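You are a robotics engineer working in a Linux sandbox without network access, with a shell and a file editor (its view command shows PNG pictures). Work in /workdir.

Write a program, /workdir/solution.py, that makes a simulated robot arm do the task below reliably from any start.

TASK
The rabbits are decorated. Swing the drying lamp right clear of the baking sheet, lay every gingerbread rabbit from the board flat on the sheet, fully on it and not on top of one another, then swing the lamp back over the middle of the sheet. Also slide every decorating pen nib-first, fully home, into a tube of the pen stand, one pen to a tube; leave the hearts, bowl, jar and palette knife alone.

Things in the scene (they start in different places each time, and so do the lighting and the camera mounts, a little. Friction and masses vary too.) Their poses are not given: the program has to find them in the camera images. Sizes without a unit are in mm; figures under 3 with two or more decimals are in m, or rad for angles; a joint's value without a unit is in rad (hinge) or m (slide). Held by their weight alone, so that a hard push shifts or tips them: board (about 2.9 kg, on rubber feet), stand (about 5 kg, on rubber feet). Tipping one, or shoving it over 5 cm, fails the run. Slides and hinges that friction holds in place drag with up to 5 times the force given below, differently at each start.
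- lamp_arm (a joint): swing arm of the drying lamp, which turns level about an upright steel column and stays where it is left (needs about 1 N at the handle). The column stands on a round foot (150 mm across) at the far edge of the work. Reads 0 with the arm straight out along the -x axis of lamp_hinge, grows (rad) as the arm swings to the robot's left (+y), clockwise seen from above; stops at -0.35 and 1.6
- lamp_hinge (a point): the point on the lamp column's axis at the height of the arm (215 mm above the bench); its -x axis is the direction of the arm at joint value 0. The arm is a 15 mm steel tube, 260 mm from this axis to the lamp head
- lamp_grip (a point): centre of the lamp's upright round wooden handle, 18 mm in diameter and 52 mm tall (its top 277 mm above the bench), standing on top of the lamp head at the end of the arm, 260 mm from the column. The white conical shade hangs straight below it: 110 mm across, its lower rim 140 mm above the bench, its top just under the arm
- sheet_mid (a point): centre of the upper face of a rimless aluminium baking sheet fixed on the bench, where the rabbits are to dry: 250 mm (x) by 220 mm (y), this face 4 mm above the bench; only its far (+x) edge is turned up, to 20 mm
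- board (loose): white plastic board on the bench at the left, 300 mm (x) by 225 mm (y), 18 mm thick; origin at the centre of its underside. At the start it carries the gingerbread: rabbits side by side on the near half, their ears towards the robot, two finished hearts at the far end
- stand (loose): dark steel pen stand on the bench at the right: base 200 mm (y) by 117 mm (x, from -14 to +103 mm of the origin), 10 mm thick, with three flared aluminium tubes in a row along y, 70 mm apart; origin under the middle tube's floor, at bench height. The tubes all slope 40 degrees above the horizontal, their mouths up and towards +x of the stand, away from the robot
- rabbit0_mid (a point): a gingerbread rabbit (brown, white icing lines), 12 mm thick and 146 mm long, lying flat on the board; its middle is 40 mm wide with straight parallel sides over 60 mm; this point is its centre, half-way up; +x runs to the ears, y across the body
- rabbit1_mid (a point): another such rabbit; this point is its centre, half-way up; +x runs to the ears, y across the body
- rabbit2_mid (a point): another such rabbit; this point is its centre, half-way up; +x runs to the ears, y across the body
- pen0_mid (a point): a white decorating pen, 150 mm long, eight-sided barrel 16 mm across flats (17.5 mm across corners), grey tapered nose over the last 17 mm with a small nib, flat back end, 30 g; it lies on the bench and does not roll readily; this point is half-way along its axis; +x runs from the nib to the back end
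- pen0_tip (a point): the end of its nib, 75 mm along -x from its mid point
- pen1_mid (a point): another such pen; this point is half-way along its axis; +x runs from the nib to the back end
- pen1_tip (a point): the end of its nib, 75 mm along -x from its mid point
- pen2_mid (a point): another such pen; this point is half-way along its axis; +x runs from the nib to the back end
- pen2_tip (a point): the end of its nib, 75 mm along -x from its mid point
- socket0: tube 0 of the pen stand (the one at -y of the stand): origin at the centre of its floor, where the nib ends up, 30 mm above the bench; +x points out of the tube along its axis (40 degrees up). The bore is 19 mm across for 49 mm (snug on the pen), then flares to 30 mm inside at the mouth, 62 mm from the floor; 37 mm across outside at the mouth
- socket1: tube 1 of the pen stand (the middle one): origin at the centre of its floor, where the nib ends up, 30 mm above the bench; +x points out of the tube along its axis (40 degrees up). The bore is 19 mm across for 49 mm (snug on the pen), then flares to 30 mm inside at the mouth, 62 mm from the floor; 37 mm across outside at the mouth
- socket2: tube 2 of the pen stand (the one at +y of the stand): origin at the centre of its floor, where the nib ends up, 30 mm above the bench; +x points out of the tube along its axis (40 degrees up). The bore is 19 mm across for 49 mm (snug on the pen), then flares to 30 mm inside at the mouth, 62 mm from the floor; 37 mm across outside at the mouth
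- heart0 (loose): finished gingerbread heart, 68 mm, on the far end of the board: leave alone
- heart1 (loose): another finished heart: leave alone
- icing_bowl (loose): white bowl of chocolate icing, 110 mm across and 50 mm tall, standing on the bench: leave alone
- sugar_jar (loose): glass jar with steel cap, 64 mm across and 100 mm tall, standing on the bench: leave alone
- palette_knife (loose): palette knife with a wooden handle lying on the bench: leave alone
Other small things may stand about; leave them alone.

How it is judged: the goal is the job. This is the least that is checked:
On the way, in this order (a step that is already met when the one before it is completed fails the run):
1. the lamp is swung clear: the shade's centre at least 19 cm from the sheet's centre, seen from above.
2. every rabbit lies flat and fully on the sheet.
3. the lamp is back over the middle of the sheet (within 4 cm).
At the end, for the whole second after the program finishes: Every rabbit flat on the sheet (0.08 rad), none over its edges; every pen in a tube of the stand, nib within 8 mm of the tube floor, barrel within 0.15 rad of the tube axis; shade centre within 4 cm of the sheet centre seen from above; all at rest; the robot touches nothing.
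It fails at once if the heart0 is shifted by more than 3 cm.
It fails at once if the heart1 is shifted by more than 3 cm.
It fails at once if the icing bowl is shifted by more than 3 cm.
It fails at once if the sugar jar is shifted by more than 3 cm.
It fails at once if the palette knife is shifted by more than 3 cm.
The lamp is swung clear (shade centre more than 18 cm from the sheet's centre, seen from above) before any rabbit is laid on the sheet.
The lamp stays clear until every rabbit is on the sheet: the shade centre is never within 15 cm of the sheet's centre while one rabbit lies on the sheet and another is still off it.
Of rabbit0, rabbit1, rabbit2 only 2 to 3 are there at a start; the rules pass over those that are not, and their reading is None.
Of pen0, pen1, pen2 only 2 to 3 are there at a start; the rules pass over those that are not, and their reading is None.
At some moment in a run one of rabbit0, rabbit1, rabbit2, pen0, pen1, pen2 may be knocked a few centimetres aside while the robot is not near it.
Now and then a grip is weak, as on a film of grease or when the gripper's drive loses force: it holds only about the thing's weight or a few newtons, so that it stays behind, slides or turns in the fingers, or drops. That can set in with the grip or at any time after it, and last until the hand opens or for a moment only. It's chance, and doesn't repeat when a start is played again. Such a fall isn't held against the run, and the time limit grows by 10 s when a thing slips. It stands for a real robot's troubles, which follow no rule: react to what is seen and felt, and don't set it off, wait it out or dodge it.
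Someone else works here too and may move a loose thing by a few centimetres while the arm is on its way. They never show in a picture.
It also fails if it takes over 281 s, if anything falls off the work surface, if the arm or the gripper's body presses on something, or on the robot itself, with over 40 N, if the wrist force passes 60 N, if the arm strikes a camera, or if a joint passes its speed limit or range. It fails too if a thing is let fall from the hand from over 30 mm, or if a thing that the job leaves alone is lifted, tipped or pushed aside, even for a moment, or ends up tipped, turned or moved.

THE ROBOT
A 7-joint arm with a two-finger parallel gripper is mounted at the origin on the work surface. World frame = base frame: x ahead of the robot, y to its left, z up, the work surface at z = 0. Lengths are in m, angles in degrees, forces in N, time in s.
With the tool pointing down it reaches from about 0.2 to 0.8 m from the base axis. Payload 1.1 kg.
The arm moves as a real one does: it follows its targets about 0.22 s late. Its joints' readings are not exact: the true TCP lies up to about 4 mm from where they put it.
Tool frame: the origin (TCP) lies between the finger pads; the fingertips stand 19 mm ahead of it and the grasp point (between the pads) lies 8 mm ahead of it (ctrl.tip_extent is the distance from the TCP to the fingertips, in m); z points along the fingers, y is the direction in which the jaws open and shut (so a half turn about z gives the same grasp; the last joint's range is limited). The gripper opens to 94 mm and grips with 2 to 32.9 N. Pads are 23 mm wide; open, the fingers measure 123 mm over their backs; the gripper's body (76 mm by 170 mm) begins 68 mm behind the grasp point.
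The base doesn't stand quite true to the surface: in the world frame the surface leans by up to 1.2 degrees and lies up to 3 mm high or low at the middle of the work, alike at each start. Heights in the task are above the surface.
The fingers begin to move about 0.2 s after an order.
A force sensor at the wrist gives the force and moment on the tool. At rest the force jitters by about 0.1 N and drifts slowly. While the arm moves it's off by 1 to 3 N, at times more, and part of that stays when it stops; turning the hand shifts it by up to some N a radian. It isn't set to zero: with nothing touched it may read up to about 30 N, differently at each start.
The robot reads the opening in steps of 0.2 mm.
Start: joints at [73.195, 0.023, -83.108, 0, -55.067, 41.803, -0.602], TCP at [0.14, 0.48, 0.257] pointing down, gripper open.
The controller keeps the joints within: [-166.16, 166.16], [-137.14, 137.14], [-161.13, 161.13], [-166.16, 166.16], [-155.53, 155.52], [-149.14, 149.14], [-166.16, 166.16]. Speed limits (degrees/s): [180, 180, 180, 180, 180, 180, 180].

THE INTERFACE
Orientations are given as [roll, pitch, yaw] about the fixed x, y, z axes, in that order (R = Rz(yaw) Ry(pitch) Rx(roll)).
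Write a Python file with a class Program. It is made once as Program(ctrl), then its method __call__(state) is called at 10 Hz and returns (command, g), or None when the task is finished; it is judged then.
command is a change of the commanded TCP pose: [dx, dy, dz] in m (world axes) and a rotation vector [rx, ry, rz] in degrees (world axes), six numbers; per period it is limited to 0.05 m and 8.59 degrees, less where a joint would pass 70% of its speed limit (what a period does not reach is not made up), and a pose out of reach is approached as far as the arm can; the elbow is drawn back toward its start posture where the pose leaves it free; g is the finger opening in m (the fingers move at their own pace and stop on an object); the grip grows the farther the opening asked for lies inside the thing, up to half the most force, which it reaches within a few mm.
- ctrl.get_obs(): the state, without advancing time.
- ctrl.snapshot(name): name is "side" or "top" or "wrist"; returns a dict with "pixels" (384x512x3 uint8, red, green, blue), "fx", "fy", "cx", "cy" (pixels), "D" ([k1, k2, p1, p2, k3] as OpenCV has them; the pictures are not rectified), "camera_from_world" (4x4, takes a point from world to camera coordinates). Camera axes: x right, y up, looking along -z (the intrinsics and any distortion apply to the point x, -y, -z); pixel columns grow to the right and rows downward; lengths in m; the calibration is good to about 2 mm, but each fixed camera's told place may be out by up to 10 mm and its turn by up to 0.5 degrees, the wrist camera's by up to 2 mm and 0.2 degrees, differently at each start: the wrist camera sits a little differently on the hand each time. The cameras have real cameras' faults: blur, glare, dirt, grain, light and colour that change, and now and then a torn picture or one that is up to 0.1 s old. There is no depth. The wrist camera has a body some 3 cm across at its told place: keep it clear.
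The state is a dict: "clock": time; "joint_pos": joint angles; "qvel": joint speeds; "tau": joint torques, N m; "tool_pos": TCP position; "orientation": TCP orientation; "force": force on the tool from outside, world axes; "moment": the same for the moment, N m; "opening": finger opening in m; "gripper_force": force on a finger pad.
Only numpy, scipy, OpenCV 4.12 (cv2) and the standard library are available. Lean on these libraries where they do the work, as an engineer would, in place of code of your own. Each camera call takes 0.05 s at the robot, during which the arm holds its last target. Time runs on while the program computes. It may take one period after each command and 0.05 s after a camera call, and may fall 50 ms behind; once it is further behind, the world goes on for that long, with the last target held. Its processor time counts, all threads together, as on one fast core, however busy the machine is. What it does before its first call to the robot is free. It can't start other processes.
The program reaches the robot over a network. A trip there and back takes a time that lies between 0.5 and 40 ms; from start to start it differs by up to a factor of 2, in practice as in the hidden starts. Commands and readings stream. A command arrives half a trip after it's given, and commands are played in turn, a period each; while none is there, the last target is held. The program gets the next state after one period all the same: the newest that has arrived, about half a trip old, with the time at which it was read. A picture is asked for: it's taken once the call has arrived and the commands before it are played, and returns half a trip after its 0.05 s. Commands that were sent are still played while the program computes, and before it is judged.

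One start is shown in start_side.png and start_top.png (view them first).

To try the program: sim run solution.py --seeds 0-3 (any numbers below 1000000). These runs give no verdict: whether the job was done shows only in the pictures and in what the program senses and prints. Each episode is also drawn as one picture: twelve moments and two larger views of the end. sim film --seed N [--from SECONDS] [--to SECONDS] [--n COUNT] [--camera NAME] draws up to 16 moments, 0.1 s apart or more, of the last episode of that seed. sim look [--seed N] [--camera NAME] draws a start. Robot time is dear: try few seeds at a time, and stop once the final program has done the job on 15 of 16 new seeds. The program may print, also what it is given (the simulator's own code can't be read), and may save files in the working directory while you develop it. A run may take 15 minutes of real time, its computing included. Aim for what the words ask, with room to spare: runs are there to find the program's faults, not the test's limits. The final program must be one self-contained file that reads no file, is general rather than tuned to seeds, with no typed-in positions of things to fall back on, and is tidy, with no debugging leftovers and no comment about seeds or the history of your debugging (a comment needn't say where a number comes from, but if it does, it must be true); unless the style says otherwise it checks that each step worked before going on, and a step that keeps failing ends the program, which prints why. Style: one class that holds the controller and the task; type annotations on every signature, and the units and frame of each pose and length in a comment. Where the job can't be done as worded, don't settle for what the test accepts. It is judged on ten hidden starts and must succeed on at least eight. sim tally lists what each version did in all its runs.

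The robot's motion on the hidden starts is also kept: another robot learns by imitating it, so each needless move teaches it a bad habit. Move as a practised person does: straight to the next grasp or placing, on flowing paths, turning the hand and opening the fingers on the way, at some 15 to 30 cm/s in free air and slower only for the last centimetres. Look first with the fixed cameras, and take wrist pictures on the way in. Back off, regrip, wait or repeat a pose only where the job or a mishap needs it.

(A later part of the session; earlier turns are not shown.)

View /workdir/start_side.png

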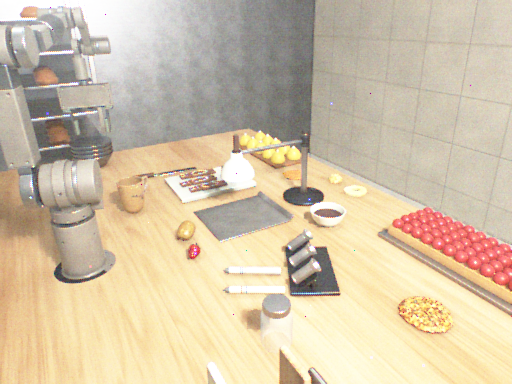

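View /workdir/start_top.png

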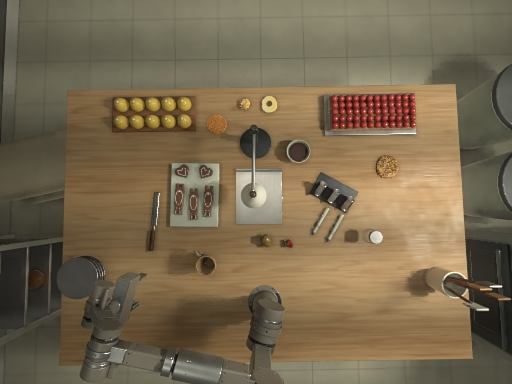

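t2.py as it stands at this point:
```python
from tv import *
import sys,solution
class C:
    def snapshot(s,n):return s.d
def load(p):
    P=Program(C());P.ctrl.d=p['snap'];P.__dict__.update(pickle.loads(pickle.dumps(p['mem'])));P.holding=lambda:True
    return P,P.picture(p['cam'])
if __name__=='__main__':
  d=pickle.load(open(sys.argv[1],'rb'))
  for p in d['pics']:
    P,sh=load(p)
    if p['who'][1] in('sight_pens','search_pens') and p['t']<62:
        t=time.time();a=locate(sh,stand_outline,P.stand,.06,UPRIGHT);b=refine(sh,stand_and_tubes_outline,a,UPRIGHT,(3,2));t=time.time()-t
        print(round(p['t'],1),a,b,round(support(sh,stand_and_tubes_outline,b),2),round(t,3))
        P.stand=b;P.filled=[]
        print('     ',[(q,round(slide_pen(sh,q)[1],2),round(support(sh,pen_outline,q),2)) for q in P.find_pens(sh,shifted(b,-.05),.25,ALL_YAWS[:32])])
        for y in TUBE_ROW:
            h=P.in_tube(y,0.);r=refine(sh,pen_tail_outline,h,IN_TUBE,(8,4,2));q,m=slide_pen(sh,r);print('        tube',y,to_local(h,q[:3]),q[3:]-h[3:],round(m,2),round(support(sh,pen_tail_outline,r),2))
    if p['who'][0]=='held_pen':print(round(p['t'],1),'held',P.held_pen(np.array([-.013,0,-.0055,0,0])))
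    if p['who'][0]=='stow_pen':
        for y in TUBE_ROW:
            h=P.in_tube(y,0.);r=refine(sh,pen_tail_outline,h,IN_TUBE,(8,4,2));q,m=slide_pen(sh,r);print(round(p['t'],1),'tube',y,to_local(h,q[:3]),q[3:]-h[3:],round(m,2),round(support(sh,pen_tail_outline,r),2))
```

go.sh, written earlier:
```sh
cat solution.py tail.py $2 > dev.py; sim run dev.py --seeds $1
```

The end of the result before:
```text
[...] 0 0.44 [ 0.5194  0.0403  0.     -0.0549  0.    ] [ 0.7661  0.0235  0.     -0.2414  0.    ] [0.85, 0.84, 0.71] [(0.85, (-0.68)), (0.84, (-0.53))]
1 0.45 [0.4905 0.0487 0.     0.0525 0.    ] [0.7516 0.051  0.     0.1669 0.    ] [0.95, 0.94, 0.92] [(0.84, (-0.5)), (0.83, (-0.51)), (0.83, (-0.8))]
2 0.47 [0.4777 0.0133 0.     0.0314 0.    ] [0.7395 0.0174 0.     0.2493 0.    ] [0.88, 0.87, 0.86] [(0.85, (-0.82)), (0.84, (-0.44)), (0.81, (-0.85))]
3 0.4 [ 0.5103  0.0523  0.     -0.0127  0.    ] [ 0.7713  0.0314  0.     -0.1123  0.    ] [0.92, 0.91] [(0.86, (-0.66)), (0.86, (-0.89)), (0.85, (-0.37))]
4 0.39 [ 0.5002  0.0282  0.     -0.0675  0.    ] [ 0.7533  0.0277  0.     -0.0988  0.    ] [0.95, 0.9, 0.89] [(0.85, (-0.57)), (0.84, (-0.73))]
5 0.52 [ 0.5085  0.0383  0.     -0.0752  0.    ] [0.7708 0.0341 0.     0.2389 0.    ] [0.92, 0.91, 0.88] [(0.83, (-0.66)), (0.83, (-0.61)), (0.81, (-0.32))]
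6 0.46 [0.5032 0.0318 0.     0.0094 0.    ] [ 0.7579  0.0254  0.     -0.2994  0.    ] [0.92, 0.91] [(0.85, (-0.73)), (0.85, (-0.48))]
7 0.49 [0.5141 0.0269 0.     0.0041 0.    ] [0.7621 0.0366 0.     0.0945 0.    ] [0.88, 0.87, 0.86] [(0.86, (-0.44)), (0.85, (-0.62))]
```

```bash
cd /workdir; cat > t8.py <<'E'
from t2 import *
ims=[]
for f,ts in (('d/r15199_22479.pkl',(10.1,53.8,67.6,61.5)),('d/r10748_22344.pkl',(46.9,))):
  d=pickle.load(open(f,'rb'))
  for t in ts:
    p=min(d['pics'],key=lambda p:abs(p['t']-t));P,sh=load(p)
    if t in(53.8,46.9):c,r,y=P.sheet+[0,0,.01,0,0],.1,np.linspace(-.3,.3,7)
    elif t==61.5:c,r,y=np.r_[(P.board[:3]+P.sheet[:3])/2,0,0]+[0,0,.006,0,0],.3,ALL_YAWS
    else:g=min(P.rabbits,key=lambda q:q[1]);c,r,y=facing(g,0),.16,NEAR_YAWS
    R=search(sh,rabbit_outline,c,r,c[3]+np.pi+y,.003,12);print(t);[print('  ',q) for q in R[:7]]
    x,yy=np.meshgrid(np.arange(.16,-.16,-.001),np.arange(.22,-.22,-.001),indexing='ij')
    px=project(sh,np.dstack([x+c[0],yy+c[1],0*x+c[2]]));pl=sample(sh['log'],px)
    a=pl@BROWN;b=pl@(1,-1,0);n=lambda a,k:np.dstack([np.clip((a-np.median(a))*k+128,0,255)]*3).astype(np.uint8)
    ims+=[sample(sh['pixels'],px)[...,::-1],n(a,200),n(b,300)]
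tile(ims,3)
E
python3 t8.py
```

View /workdir/d/a.png

```text
10.1
   [0.461  0.2493 0.0247 3.0167 0.    ]
   [0.473  0.3213 0.0247 2.9167 0.    ]
   [0.455  0.3873 0.0247 3.3167 0.    ]
   [0.491  0.2493 0.0247 3.0167 0.    ]
   [0.503  0.3123 0.0247 2.9167 0.    ]
   [0.521  0.3123 0.0247 3.1167 0.    ]
   [0.494  0.1893 0.0247 3.1167 0.    ]
53.8
   [0.5117 0.0977 0.0107 3.1385 0.    ]
   [ 0.5147 -0.0343  0.0107  3.1385  0.    ]
   [ 0.4727 -0.0103  0.0107  2.8385  0.    ]
   [0.5477 0.0947 0.0107 3.1385 0.    ]
   [ 0.4247 -0.0013  0.0107  3.0385  0.    ]
   [ 0.4937 -0.0193  0.0107  2.8385  0.    ]
   [ 0.4457 -0.0043  0.0107  2.8385  0.    ]
67.6
   [0.5097 0.0959 0.0107 3.1624 0.    ]
   [ 0.5127 -0.0361  0.0107  3.1624  0.    ]
   [0.4677 0.0119 0.0107 3.0624 0.    ]
   [0.4707 0.0959 0.0107 3.2624 0.    ]
   [0.5457 0.0929 0.0107 3.1624 0.    ]
   [0.5637 0.0959 0.0107 3.2624 0.    ]
   [0.5097 0.1529 0.0107 3.1624 0.    ]
61.5
   [0.5103 0.0962 0.0062 3.1    0.    ]
   [ 0.5133 -0.0358  0.0062  3.1     0.    ]
   [0.4653 0.0092 0.0062 3.2    0.    ]
   [0.5913 0.3002 0.0062 1.7    0.    ]
   [0.5913 0.3182 0.0062 4.7    0.    ]
   [0.4233 0.0032 0.0062 3.3    0.    ]
   [0.5673 0.0962 0.0062 6.2    0.    ]
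46.9
   [0.513  0.0401 0.0113 3.0413 0.    ]
   [0.504  0.0731 0.0113 3.3413 0.    ]
   [0.468  0.0401 0.0113 3.2413 0.    ]
   [0.465  0.0731 0.0113 3.1413 0.    ]
   [0.504  0.0881 0.0113 3.1413 0.    ]
   [0.561  0.0401 0.0113 3.0413 0.    ]
   [0.438  0.0701 0.0113 3.1413 0.    ]
```

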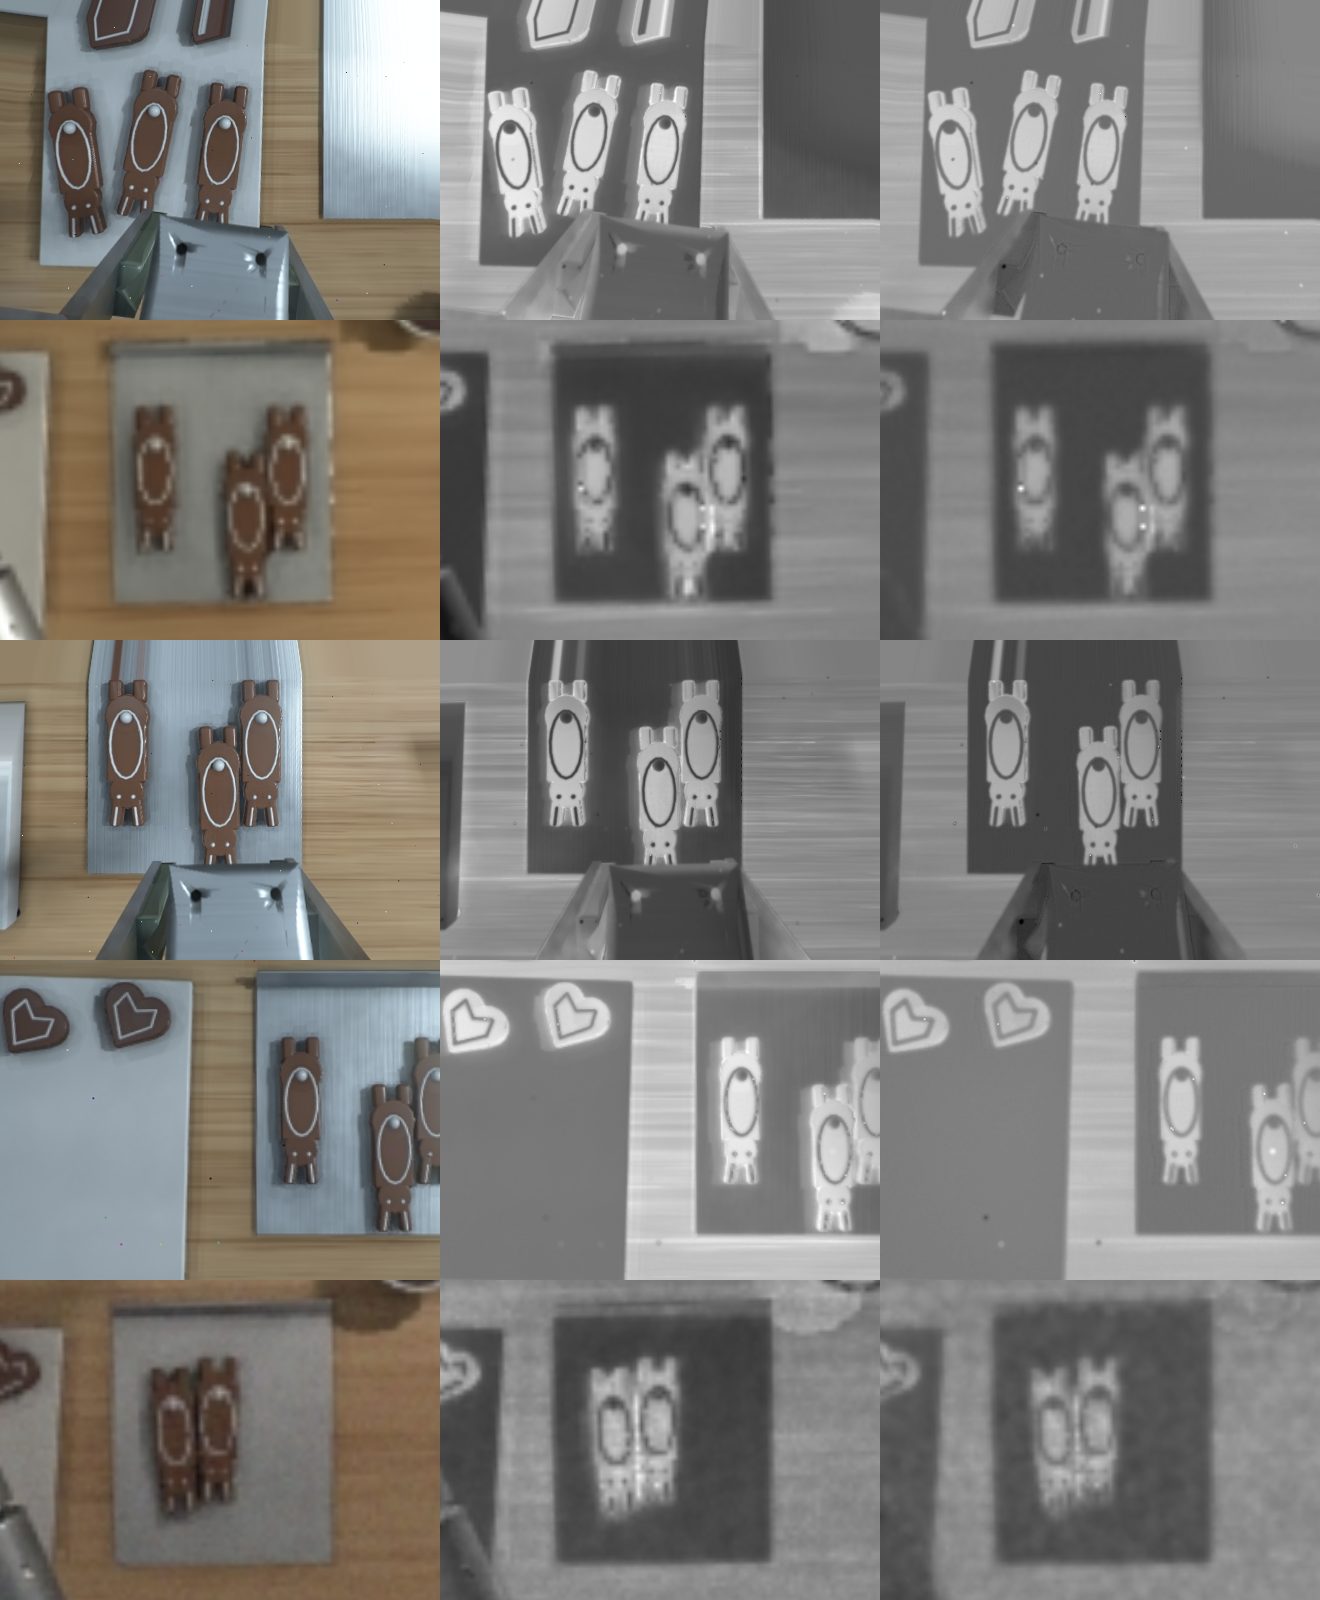

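```bash
cd /workdir && wc -l solution.py && sed -n 1,520p solution.py
```

```bash
cd /workdir && sed -n 520,1100p solution.py
```

```bash
cd /workdir && cat t7.py t8.py t2.py tv.py tail.py go.sh show.py ed.py; ls d; sim tally
```

```text
1384 solution.py
"""Lays gingerbread rabbits on a baking sheet under a swing lamp and stows the decorating pens.

Lengths are in m, angles in rad, forces in N and times in s, unless a comment says otherwise.
The bench frame is the robot's world frame, leaned so that the bench top is z = 0.
A "pose" is [x, y, z, yaw, pitch], in the bench frame unless a comment says otherwise: the
thing's frame is turned by yaw about the vertical, then its +x axis is raised by pitch.
The hand frame has its origin at the grasp point, +x towards the wrist camera, y along the
jaws' travel and the fingers along -z, so that a positive pitch points the fingers forwards.
"""
from itertools import permutations
from typing import Any, Callable, Generator, Optional

import cv2
import numpy as np
from scipy.optimize import least_squares, linear_sum_assignment
from scipy.spatial.distance import cdist
from scipy.spatial.transform import Rotation

Array = np.ndarray
Shot = dict[str, Any]           # a snapshot, with the extra entries that develop() adds
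Outline = Callable[[Array], Array]  # eye position -> edge pieces, both in the thing's frame
Order = tuple[Array, float]     # command and finger opening, as the controller takes them
Grasp = tuple[Array, float, float]  # hand pose, finger opening (m), room to spare (m)
Leg = tuple[Array, float, float]    # hand pose, speed (m/s) towards it, rounding (m) of the corner
Steps = Generator[Order, None, Any]

cv2.setNumThreads(1)

# Sizes of the things, m in each thing's own frame; heights are above the bench.
SHEET_HALF = np.array([0.125, 0.110])
SHEET_TOP, SHEET_LIP, SHEET_LIP_X = 0.004, 0.020, 0.1355
BOARD_HALF = np.array([0.150, 0.1125])
BOARD_TOP = 0.018
RABBIT_HALF = np.array([0.073, 0.021])
RABBIT_WIDTH, RABBIT_THICK = 0.040, 0.012
RABBIT_SIDE = 1e-3 * np.array([(55.5, 0), (55, 5), (73, 6), (72, 16), (48, 14.5), (38, 17.5),
                               (30, 16), (29, 20), (-28, 20), (-38, 21), (-47, 17.5), (-50, 18),
                               (-73, 18), (-73, 6), (-56, 5), (-57, 0)])
PEN_HALF, PEN_NECK, PEN_WIDTH, PEN_RADIUS = 0.075, -0.058, 0.016, 0.008
PEN_RINGS = (-0.019, -0.0245, -0.0305)  # dark rings printed on the barrel
STAND_HALF = np.array([0.0585, 0.100])
STAND_MIDDLE, STAND_TOP = 0.0445, 0.010
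TUBE_SLOPE, TUBE_FLOOR, TUBE_LENGTH = np.radians(40.0), 0.030, 0.062
TUBE_RADIUS, MOUTH_RADIUS = 0.0130, 0.0185
TUBE_ROW = (0.070, 0.0, -0.070)
LAMP_ARM, LAMP_HEIGHT, HANDLE_TOP, HANDLE_WIDTH = 0.260, 0.215, 0.277, 0.018
FOOT_RADIUS, SHADE_RADIUS, SHADE_RIM = 0.075, 0.057, 0.140
JAR_RADIUS, JAR_TOP = 0.032, 0.100

# Weights on log (red, green, blue) under which a thing is brighter than what surrounds it.
GREY = (-1.0, 0.0, 1.0)
DARK = (-0.4, -0.1, 0.0)
STEEL = (-0.9, 0.0, 0.55)
BROWN = (0.9, -0.7, -0.5)
WHITE = (-0.6, 0.0, 1.0)
BRIGHT = (0.0, 0.0, 0.7)
ANY = (0.0, 0.0, 0.0)           # an edge whose contrast may go either way

HAND_ROW = 228                  # pixel row of the wrist picture below which the gripper shows
LEVEL = (0.02, 0.02, 0.0, 0.1, 0.0)     # spreads (m, rad) for a fit at a known height
UPRIGHT = (0.02, 0.02, 0.005, 0.1, 0.0)  # spreads (m, rad) for a fit that also finds the height
IN_TUBE = (0.002, 0.002, 0.001, 0.02, 0.02)  # spreads (m, rad) for the play of a pen in its tube
NEAR_YAWS = np.arange(-0.7, 0.71, 0.1)
ALL_YAWS = np.arange(-np.pi, np.pi, 0.1)
PEN_MERIT = 0.6                 # least merit from slide_pen() for a pen to count as seen

# Takes the bench frame to the world frame (m). The base leans alike at each start; the lean was
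# measured with the wrist camera. What is left of the height is fitted thing by thing.
BENCH = np.eye(4)
BENCH[:3, :3] = Rotation.from_rotvec([-0.0133, -0.0163, 0.0]).as_matrix()
BENCH[2, 3] = -0.0095

# The hand, m in the hand frame.
GRASP_AHEAD = 0.008             # from the TCP to the grasp point
TIP_AHEAD = 0.011               # from the grasp point to the fingertips
TIP_GAP = 0.0035                # kept between the fingertips and the surface under a thing
PAD_HALF, FINGER_THICK, WIDE_OPEN = 0.0115, 0.0145, 0.094
CAMERA_FRONT = 0.100            # how far the wrist camera's body reaches along +x
HAND_BOXES = np.array([                                 # low and high corners of
    [(-0.038, -0.085, 0.068), (0.038, 0.085, 0.3)],     # the body,
    [(0.0, -0.030, 0.068), (0.050, 0.030, 0.3)],        # the block on its front,
    [(0.0, -0.025, 0.115), (CAMERA_FRONT, 0.025, 0.3)],  # the camera
    [(-0.016, -0.040, 0.025), (0.016, 0.040, 0.068)]])  # and the upper fingers
LEAST_ROOM = 0.003              # spare room below which a grasp is not tried
HANDLE_GRIP = 0.255             # height above the bench at which the lamp handle is held
HANDLE_OPENING = 0.05           # of the fingers as they come round the handle
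WRIST_TURN = 2.6                # rad that the hand may be turned from facing away from the base
OVER_STAND = 0.17               # lift that takes a pen over the stand and the pens in it
MOUTH_DEPTH = 0.080             # from a tube's floor to the nib as the insertion begins
PEN_GRIP = 0.013                # how far behind its middle a pen is held

PERIOD = 0.1
POSE_METRIC = np.array([1.0, 1.0, 1.0, 0.22, 0.22])    # m of path that a unit of pose counts as
FAST, BRISK, SLOW = 0.29, 0.18, 0.03                    # m/s
ACCELERATION = 0.7              # m/s^2
TOUCH, SEATED, BUMP, WEAK_GRIP = 4.5, 5.0, 20.0, 5.0     # N
TRIES = 4


# ---------------------------------------------------------------------------------- geometry

def wrap(angle: float, period: float = 2 * np.pi) -> float:
    """The equivalent angle nearest to zero."""
    return (angle + period / 2) % period - period / 2


def axes(pose: Array) -> Array:
    """Rotation matrix of a pose: its x, y and z axes as columns, in the bench frame."""
    cy, sy, cp, sp = np.cos(pose[3]), np.sin(pose[3]), np.cos(pose[4]), np.sin(pose[4])
    return np.array([[cy * cp, -sy, -cy * sp], [sy * cp, cy, -sy * sp], [sp, 0.0, cp]])


def to_bench(pose: Array, points: Array) -> Array:
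    """Points (m) in the frame of the pose -> bench frame."""
    return np.asarray(points) @ axes(pose).T + pose[:3]


def to_local(pose: Array, points: Array) -> Array:
    """Points (m) in the bench frame -> frame of the pose."""
    return (np.asarray(points) - pose[:3]) @ axes(pose)


def shifted(pose: Array, x: float = 0.0, y: float = 0.0, z: float = 0.0) -> Array:
    """The pose moved along its own axes (m)."""
    return np.r_[to_bench(pose, [x, y, z]), pose[3:]]


def raised(pose: Array, height: float) -> Array:
    """The pose moved upwards (m)."""
    return pose + [0.0, 0.0, height, 0.0, 0.0]


def apart(a: Array, b: Array) -> float:
    """Distance (m) between two poses or points, seen from above."""
    return float(np.linalg.norm(a[:2] - b[:2]))


def unit(vectors: Array) -> Array:
    """The vectors scaled to length one."""
    return vectors / (np.linalg.norm(vectors, axis=-1, keepdims=True) + 1e-12)


# ---------------------------------------------------------------------------------- outlines
# An outline is an array of short edge pieces, one a row: start point, end point (m, thing's
# frame) and colour weights. Seen from the eye, the thing lies to the left of each piece.

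def edge(points: Array, colour: tuple, step: float = 0.004) -> Array:
    """Pieces about `step` (m) long along a polyline."""
    points = np.asarray(points, float)
    spans = np.diff(points, axis=0)
    counts = np.maximum(1, np.rint(np.linalg.norm(spans, axis=1) / step)).astype(int)
    pieces = np.repeat(spans / counts[:, None], counts, axis=0)
    ends = points[0] + np.cumsum(pieces, axis=0)
    return np.hstack([ends - pieces, ends, np.tile(colour, (len(ends), 1))])


def slab(corners: Array, low: float, high: float, eye: Array, colour: tuple, step: float) -> Array:
    """Silhouette of an upright prism over an anticlockwise polygon, between two heights (m)."""
    pieces = edge(np.c_[np.r_[corners, corners[:1]], np.full(len(corners) + 1, high)], colour, step)
    along, sight = pieces[:, 3:5] - pieces[:, :2], eye[:2] - pieces[:, :2]
    faces_eye = along[:, 1] * sight[:, 0] > along[:, 0] * sight[:, 1]
    pieces[faces_eye, 2] = pieces[faces_eye, 5] = low
    return pieces


def ring(centre: Array, radius: float, colour: tuple, slope: float = 0.0) -> Array:
    """A circle (m) whose own x axis is raised by `slope`."""
    turn = np.linspace(0.0, 2 * np.pi, 29)
    circle = radius * np.c_[np.cos(turn), np.sin(turn), 0 * turn]
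    return edge(to_bench(np.r_[centre, 0.0, slope], circle), colour, radius)


def rod(start: Array, end: Array, radius: float, eye: Array, colour: tuple, step: float) -> Array:
    """The two silhouette lines of a cylinder (m)."""
    start, end = np.asarray(start, float), np.asarray(end, float)
    side = radius * unit(np.cross(end - start, eye - start))
    return np.vstack([edge([start + side, end + side], colour, step),
                      edge([end - side, start - side], colour, step)])


def rectangle(half: Array) -> Array:
    """Corners (m), anticlockwise, of a rectangle about the origin."""
    return half * np.array([(1, 1), (-1, 1), (-1, -1), (1, -1)])


def sheet_outline(eye: Array) -> Array:
    """Baking sheet; origin on the bench under its middle."""
    pieces = slab(rectangle(SHEET_HALF), 0.0, SHEET_TOP, eye, GREY, 0.008)
    lip = (pieces[:, [0, 3]] > SHEET_HALF[0] - 1e-6).all(axis=1)
    pieces[np.ix_(lip, [0, 2, 3, 5])] = (SHEET_LIP_X, SHEET_LIP) * 2
    return pieces


def board_outline(eye: Array) -> Array:
    """Board; origin on the bench under its middle."""
    return slab(rectangle(BOARD_HALF), 0.002, BOARD_TOP, eye, GREY, 0.008)


def rabbit_outline(eye: Array) -> Array:
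    """Rabbit; origin at its centre, half-way up, +x to the ears."""
    corners = np.r_[RABBIT_SIDE[:-1], RABBIT_SIDE[:0:-1] * (1, -1)]
    return slab(corners, -RABBIT_THICK / 2, RABBIT_THICK / 2, eye, BROWN, 0.004)


def pen_outline(eye: Array) -> Array:
    """Pen; origin half-way along its axis, +x to the back end."""
    side = unit(np.cross([1.0, 0.0, 0.0], eye))
    turn = np.linspace(-0.9, 0.9, 7)[:, None]
    arc = PEN_RADIUS * (np.cos(turn) * np.cross(side, [1.0, 0.0, 0.0]) - np.sin(turn) * side)
    return np.vstack([rod([PEN_NECK, 0, 0], [PEN_HALF, 0, 0], PEN_RADIUS, eye, WHITE, 0.004),
                      edge(arc + (PEN_HALF, 0, 0), BRIGHT),
                      edge(arc[::-1] + (PEN_NECK, 0, 0), BRIGHT)])


def stowed_outline(eye: Array) -> Array:
    """Sides of the part of a pen that sticks out of a tube, in the frame of pen_outline."""
    return rod([0.005, 0, 0], [PEN_HALF - 0.01, 0, 0], PEN_RADIUS, eye, WHITE, 0.003)


def pen_tail_outline(eye: Array) -> Array:
    """Sides of a pen's back half, told by colour alone as the hand shades it; frame as above."""
    return rod([0.0, 0, 0], [PEN_HALF - 0.01, 0, 0], PEN_RADIUS, eye, GREY, 0.002)


def stand_outline(eye: Array) -> Array:
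    """Base of the pen stand; origin on the bench under the middle tube's floor."""
    return slab(rectangle(STAND_HALF) + (STAND_MIDDLE, 0), 0.009, STAND_TOP, eye, STEEL, 0.005)


def stand_and_tubes_outline(eye: Array) -> Array:
    """The pen stand with its tubes, in the frame of stand_outline."""
    axis = np.array([np.cos(TUBE_SLOPE), 0.0, np.sin(TUBE_SLOPE)])
    parts = [stand_outline(eye)]
    for y in TUBE_ROW:
        floor = np.array([0.0, y, TUBE_FLOOR])
        parts += [ring(floor + TUBE_LENGTH * axis, MOUTH_RADIUS, ANY, TUBE_SLOPE - np.pi / 2),
                  rod(floor, floor + 0.04 * axis, TUBE_RADIUS, eye, BRIGHT, 0.004)]
    return np.vstack(parts)


def foot_outline(eye: Array) -> Array:
    """Lamp foot; origin on the bench under the column."""
    turn = np.linspace(0.0, 2 * np.pi, 48, endpoint=False)
    return slab(FOOT_RADIUS * np.c_[np.cos(turn), np.sin(turn)], 0.0, 0.012, eye, DARK, 1.0)


def jar_outline(eye: Array) -> Array:
    """The jar's steel cap; origin on the bench under its middle."""
    return ring([0.0, 0.0, JAR_TOP], JAR_RADIUS, GREY)


def head_outline(eye: Array) -> Array:
    """Lamp arm, shade, hub and handle; origin on the bench under the column, the arm along -x."""
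    return np.vstack([
        rod([-0.03, 0, LAMP_HEIGHT], [0.03 - LAMP_ARM, 0, LAMP_HEIGHT], 0.0075, eye, ANY, 0.010),
        ring([-LAMP_ARM, 0, SHADE_RIM], SHADE_RADIUS, ANY),
        ring([-LAMP_ARM, 0, LAMP_HEIGHT + 0.010], 0.014, DARK),
        ring([-LAMP_ARM, 0, HANDLE_TOP], HANDLE_WIDTH / 2, ANY)])


def lamp_outline(eye: Array) -> Array:
    """The whole lamp, in the frame of head_outline."""
    return np.vstack([foot_outline(eye), head_outline(eye)])


# ------------------------------------------------------------------------------------ vision

def viewed(shot: Shot, view: Array) -> Shot:
    """The shot for use in another frame; `view` (4x4, m) takes that frame to the camera's."""
    return dict(shot, view=view, eye=np.linalg.inv(view)[:3, 3])


def develop(snapshot: Shot, rows: int) -> Shot:
    """Adds log-colour and relative gradient images; the top `rows` pixel rows are usable."""
    raw, median = snapshot["pixels"], cv2.medianBlur(snapshot["pixels"], 3)
    image = np.where(cv2.absdiff(raw, median) > 50, median, raw).astype(np.float32) + 10.0
    level = 8.0 * cv2.blur(image, (13, 13))
    return dict(snapshot, rows=rows, log=np.log(image),
                du=cv2.Sobel(image, cv2.CV_32F, 1, 0) / level,
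                dv=cv2.Sobel(image, cv2.CV_32F, 0, 1) / level)


def project(shot: Shot, points: Array) -> Array:
    """Points (m, bench frame) -> pixels (column, row); far outside the picture when out of sight."""
    seen = points @ shot["view"][:3, :3].T + shot["view"][:3, 3]
    depth = np.maximum(-seen[..., 2], 1e-3)
    x, y = np.clip(seen[..., 0] / depth, -1.2, 1.2), np.clip(-seen[..., 1] / depth, -1.2, 1.2)
    k1, k2, p1, p2, k3 = shot["D"]
    r2 = x * x + y * y
    radial = 1 + r2 * (k1 + r2 * (k2 + r2 * k3))
    u = x * radial + 2 * p1 * x * y + p2 * (r2 + 2 * x * x)
    v = y * radial + p1 * (r2 + 2 * y * y) + 2 * p2 * x * y
    return np.stack([u * shot["fx"] + shot["cx"], v * shot["fy"] + shot["cy"]], axis=-1)


def visible(shot: Shot, pixels: Array) -> Array:
    """Which pixels lie in the usable part of the picture."""
    return ((pixels > 2) & (pixels < (shot["pixels"].shape[1] - 3, shot["rows"] - 3))).all(axis=-1)


def sample(image: Array, pixels: Array) -> Array:
    """The image interpolated at a grid of pixels."""
    return cv2.remap(image, pixels.astype(np.float32), None, cv2.INTER_LINEAR,
                     borderMode=cv2.BORDER_REPLICATE)


def search(shot: Shot, outline: Outline, centre: Array, reach: float, yaws: Array, cell: float,
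           count: int = 1) -> list[Array]:
    """Rough poses, best first, of level things within `reach` (m) of `centre` (m, bench frame).

    Matches edge directions in a plan view of the picture with cells `cell` (m) wide.
    """
    pieces = outline(np.array([0.0, 0.0, 10.0]))
    middles, along = (pieces[:, :2] + pieces[:, 3:5]) / 2, pieces[:, 3:5] - pieces[:, :2]
    margin = int(np.linalg.norm(middles, axis=1).max() / cell) + 2
    half = int(reach / cell)
    ticks = cell * np.arange(-half - margin, half + margin + 1)
    x, y = np.meshgrid(centre[0] + ticks, centre[1] + ticks, indexing="ij")
    pixels = project(shot, np.stack([x, y, np.full_like(x, centre[2] + pieces[:, 2].mean())], -1))
    plan = cv2.GaussianBlur(sample(shot["log"] @ pieces[0, 6:].astype(np.float32), pixels), (0, 0), 1)
    slope = np.dstack(np.gradient(plan)) * visible(shot, pixels)[..., None]
    slope /= np.hypot(np.linalg.norm(slope, axis=2, keepdims=True), 0.05)
    scores = []
    for yaw in yaws:
        turn = axes(np.array([0, 0, 0, yaw, 0]))[:2, :2]
        spots = np.rint(middles @ turn.T / cell).astype(int) + margin
        inward = unit(along @ turn.T)[:, ::-1] * (-1, 1)
        template = np.zeros((2 * margin + 1, 2 * margin + 1, 2), np.float32)
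        np.add.at(template, (spots[:, 0], spots[:, 1]), inward)
        scores.append(cv2.matchTemplate(slope, template, cv2.TM_CCORR))
    best, which = np.max(scores, axis=0), np.argmax(scores, axis=0)
    peaks = np.argwhere(best == cv2.dilate(best, np.ones((7, 7), np.uint8)))
    peaks = peaks[np.argsort(-best[peaks[:, 0], peaks[:, 1]])[:count]]
    return [np.array([centre[0] + cell * (i - half), centre[1] + cell * (j - half), centre[2],
                      yaws[which[i, j]], 0.0]) for i, j in peaks]


def edge_profiles(shot: Shot, outline: Outline, pose: Array, reach: int) -> tuple[Array, ...]:
    """Contrast across each visible piece of the outline, at -reach..reach pixels outwards.

    Also gives the pieces' middles (m, thing's frame), their pixels and their outward normals.
    """
    pieces = outline(to_local(pose, shot["eye"]))
    ends = project(shot, to_bench(pose, pieces[:, :6].reshape(-1, 2, 3)))
    keep = visible(shot, ends).all(axis=1)
    pieces, ends = pieces[keep], ends[keep]
    pixels, normals = ends.mean(axis=1), unit(ends[:, 1] - ends[:, 0])[:, ::-1] * (-1, 1)
    contrast = np.zeros((len(pieces), 2 * reach + 1))
    if keep.any():
        spots = pixels[:, None] + np.arange(-reach, reach + 1)[:, None] * normals[:, None]
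        rise = (sample(shot["du"], spots) * normals[:, None, :1]
                + sample(shot["dv"], spots) * normals[:, None, 1:])
        contrast = np.where(pieces[:, 6:].any(axis=1)[:, None],
                            -np.einsum("nsc,nc->ns", rise, pieces[:, 6:]),
                            0.3 * np.linalg.norm(rise, axis=2))
    return contrast, (pieces[:, :3] + pieces[:, 3:6]) / 2, pixels, normals


def support(shot: Shot, outline: Outline, pose: Array) -> float:
    """How well the picture bears out the visible part of the outline at a pose, 0 to 1."""
    contrast = edge_profiles(shot, outline, pose, 1)[0].max(axis=1)
    if len(contrast) < 16:
        return 0.0
    sections = [part.mean() for part in np.array_split(np.clip(contrast / 0.05, 0.0, 1.0), 4)]
    return float(np.mean(sections) + min(sections)) / 2


def refine(shot: Shot, outline: Outline, pose: Array, spread: tuple,
           reaches: tuple = (7, 5, 3, 2)) -> Array:
    """Fits a pose to the picture's edges, looked for within `reaches` pixels in turn.

    `spread` (m, rad) is how far each of the pose's five numbers may be out.
    """
    prior, spread, scaled = pose, np.array(spread), np.zeros(5)
    for reach in reaches:
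        contrast, points, pixels, normals = edge_profiles(shot, outline, pose, reach + 1)
        window = 1.0 - 0.5 * (np.arange(-reach, reach + 1) / reach) ** 2
        rows, peak = np.arange(len(points)), np.argmax(contrast[:, 1:-1] * window, axis=1) + 1
        before, top, after = (contrast[rows, peak + k] for k in (-1, 0, 1))
        fraction = np.clip((after - before) / np.maximum(4 * top - 2 * (before + after), 1e-6), -1, 1)
        found = pixels + (peak - reach - 1 + fraction)[:, None] * normals
        weight, soft = np.clip(top / 0.05, 0.0, 1.0), reach / 4

        def misfit(trial: Array) -> Array:
            gaps = project(shot, to_bench(prior + trial * spread, points)) - found
            return np.r_[weight * soft * np.arcsinh((gaps * normals).sum(axis=1) / soft), trial]

        scaled = least_squares(misfit, scaled, method="lm", xtol=0.003, ftol=0.003).x
        pose = prior + scaled * spread
    return pose


def locate(shot: Shot, outline: Outline, guess: Array, reach: float, spread: tuple) -> Array:
    """Pose of a large level thing within `reach` (m) of a guessed pose."""
    rough = search(shot, outline, guess, reach, guess[3] + np.linspace(-0.18, 0.18, 13), 0.003)[0]
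    return refine(shot, outline, rough, spread)


def slide_pen(shot: Shot, pose: Array) -> tuple[Array, float]:
    """Slides a pen's pose along its axis onto its ends and rings.

    Gives the new pose and its merit, which is near 1 if all that is in view looks like a pen.
    """
    stations = np.arange(-0.16, 0.16, 0.001)
    eye = to_local(pose, shot["eye"])
    side = unit(np.cross([1.0, 0.0, 0.0], eye))
    top = np.cross(side, [1.0, 0.0, 0.0])
    lanes = np.outer([-0.013, -0.003, 0, 0.003, 0.013], side) + np.outer([0, 1, 1, 1, 0], top) * 0.008
    pixels = project(shot, to_bench(pose, lanes[:, None] + np.outer(stations, [1.0, 0.0, 0.0])))
    seen, colour = visible(shot, pixels[2]), sample(shot["log"], pixels)
    white, blue = colour @ WHITE, colour[1:4].mean(axis=0) @ (-0.3, 0.0, 1.0)
    barrel = np.clip((white[1:4].mean(axis=0) - white[[0, 4]].max(axis=0)) / 0.08 - 1, -1, 1) * seen
    ahead, behind = np.roll(blue, -3), np.roll(blue, 3)
    step = np.tanh((ahead - behind) / 0.2) * seen
    dip = np.tanh((np.minimum(ahead, behind) - blue).clip(0) / 0.2) * seen
    shifts = np.arange(-0.07, 0.07, 0.0005)

    def at(values: Array, x: float) -> Array:
        return np.interp(shifts + x, stations, values)

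    def total(sides: Array, rises: Array, falls: Array, dips: Array) -> Array:
        cover = np.cumsum(sides) / 40
        return (at(cover, PEN_HALF) - at(cover, PEN_NECK) + at(rises, PEN_NECK) + at(falls, PEN_HALF)
                + 0.3 * sum(at(dips, x) for x in PEN_RINGS))

    score, most = total(barrel, step, -step, dip), total(*[seen.astype(float)] * 4)
    best = np.argmax(score)
    return shifted(pose, shifts[best]), float(score[best] / max(most[best], 2.2))


def footprint(pose: Array, outline: Outline) -> Array:
    """Points (m, bench frame) round a thing's outline as seen from above."""
    return to_bench(pose, outline(np.array([0.0, 0.0, 10.0]))[:, :3])


def best_first(rated: list[tuple[float, Array]], least: float) -> list[Array]:
    """The poses rated at `least` or more, the best first."""
    return [pose for rating, pose in sorted(rated, key=lambda item: -item[0]) if rating >= least]


def separate(poses: list[Array], width: float) -> list[Array]:
    """The poses of long things `width` (m) wide, less those that overlap an earlier one."""
    kept: list[Array] = []
    spine = np.outer(np.linspace(-0.055, 0.055, 12), [1.0, 0.0, 0.0])
    for pose in poses:
        lines = [np.abs(to_local(other, to_bench(pose, spine))[:, :2]) for other in kept]
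        if all((line < (0.07, 0.6 * width)).all(axis=1).sum() <= 2 for line in lines):
            kept.append(pose)
    return kept


# ------------------------------------------------------------------------------------ motion

def timetable(start: Array, legs: list[Leg]) -> Array:
    """Hand poses, one a period, from rest to rest along legs whose corners are rounded."""
    corners = np.array([start] + [leg[0] for leg in legs]) * POSE_METRIC
    points, limits = [corners[:1]], [[0.0]]
    blend = np.linspace(0.0, 1.0, 25)[1:, None]
    for i, (_, speed, radius) in enumerate(legs, 1):
        here, corner = points[-1][-1], corners[i]
        after = corners[min(i + 1, len(legs))]
        enter = corner + unit(here - corner) * min(radius, np.linalg.norm(here - corner))
        leave = corner + unit(after - corner) * min(radius, 0.6 * np.linalg.norm(after - corner))
        points += [here + blend * (enter - here),
                   (1 - blend) ** 2 * enter + 2 * blend * (1 - blend) * corner + blend ** 2 * leave]
        limits.append(np.full(2 * len(blend), speed))
    points, limits = np.vstack(points), np.concatenate(limits)
    keep = np.r_[True, np.linalg.norm(np.diff(points, axis=0), axis=1) > 1e-7]
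    points, limits = points[keep], limits[keep]
    if len(points) < 3:
        return np.array([legs[-1][0]])
    lengths = np.linalg.norm(np.diff(points, axis=0), axis=1)
    bend = np.linalg.norm(np.diff(unit(np.diff(points, axis=0)), axis=0), axis=1)
    bend /= (lengths[1:] + lengths[:-1]) / 2
    squared = np.r_[0.0, np.minimum(limits[1:-1] ** 2, 2 * ACCELERATION / (bend + 1e-6)), 0.0]
    gain = 2 * ACCELERATION * np.r_[0.0, np.cumsum(lengths)]
    speeds = np.sqrt((squared + np.abs(gain[:, None] - gain)).min(axis=1))
    times = np.r_[0.0, np.cumsum(2 * lengths / (speeds[1:] + speeds[:-1]))]
    ticks = np.linspace(0.0, times[-1], int(np.ceil(times[-1] / PERIOD)) + 1)[1:]
    return np.stack([np.interp(ticks, times, column) for column in points.T], axis=1) / POSE_METRIC


def facing(pose: Array, yaw: float) -> Array:
    """The level pose at the same place, turned by half turns to lie nearest to `yaw`."""
    return np.r_[pose[:3], yaw + wrap(pose[3] - yaw, np.pi), 0.0]


def bearing(pose: Array) -> float:
    """Direction from the robot's base to a pose, rad from the bench frame's +x."""
    return float(np.arctan2(pose[1], pose[0]))


def side_room(hand: Array, width: float, obstacles: Array) -> Array:
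    """Free space (m) left and right of a thing `width` (m) wide that a hand pose would grasp.

    `obstacles` are points (m, bench frame) on whatever a finger must not come down on.
    """
    points = to_local(hand, obstacles)
    across = points[np.abs(points[:, 0]) < PAD_HALF + 0.004, 1]
    return np.array([across[across > 0].min(initial=0.1),
                     (-across[across < 0]).min(initial=0.1)]) - width / 2


def clearance(hand: Array, obstacles: Array) -> float:
    """Least distance (m) from the hand to points (m, bench frame) as it comes down to a pose."""
    points = np.vstack([to_local(raised(hand, lift), obstacles) for lift in (0.0, 0.025, 0.05, 0.075)])
    outside = np.maximum(HAND_BOXES[:, None, 0] - points, points - HAND_BOXES[:, None, 1])
    return float(np.linalg.norm(outside.clip(0.0), axis=2).min())


class Program:
    """Holds the controller and carries out the task, one command a period."""

    def __init__(self, ctrl: Any) -> None:
        self.ctrl = ctrl
        self.steps: Optional[Steps] = None
        self.state: dict[str, Any] = {}
        self.target = np.zeros(5)           # commanded hand pose
        self.opening = WIDE_OPEN            # commanded finger opening, m
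        self.mount = np.eye(4)              # takes the hand frame to the wrist camera's, m
```

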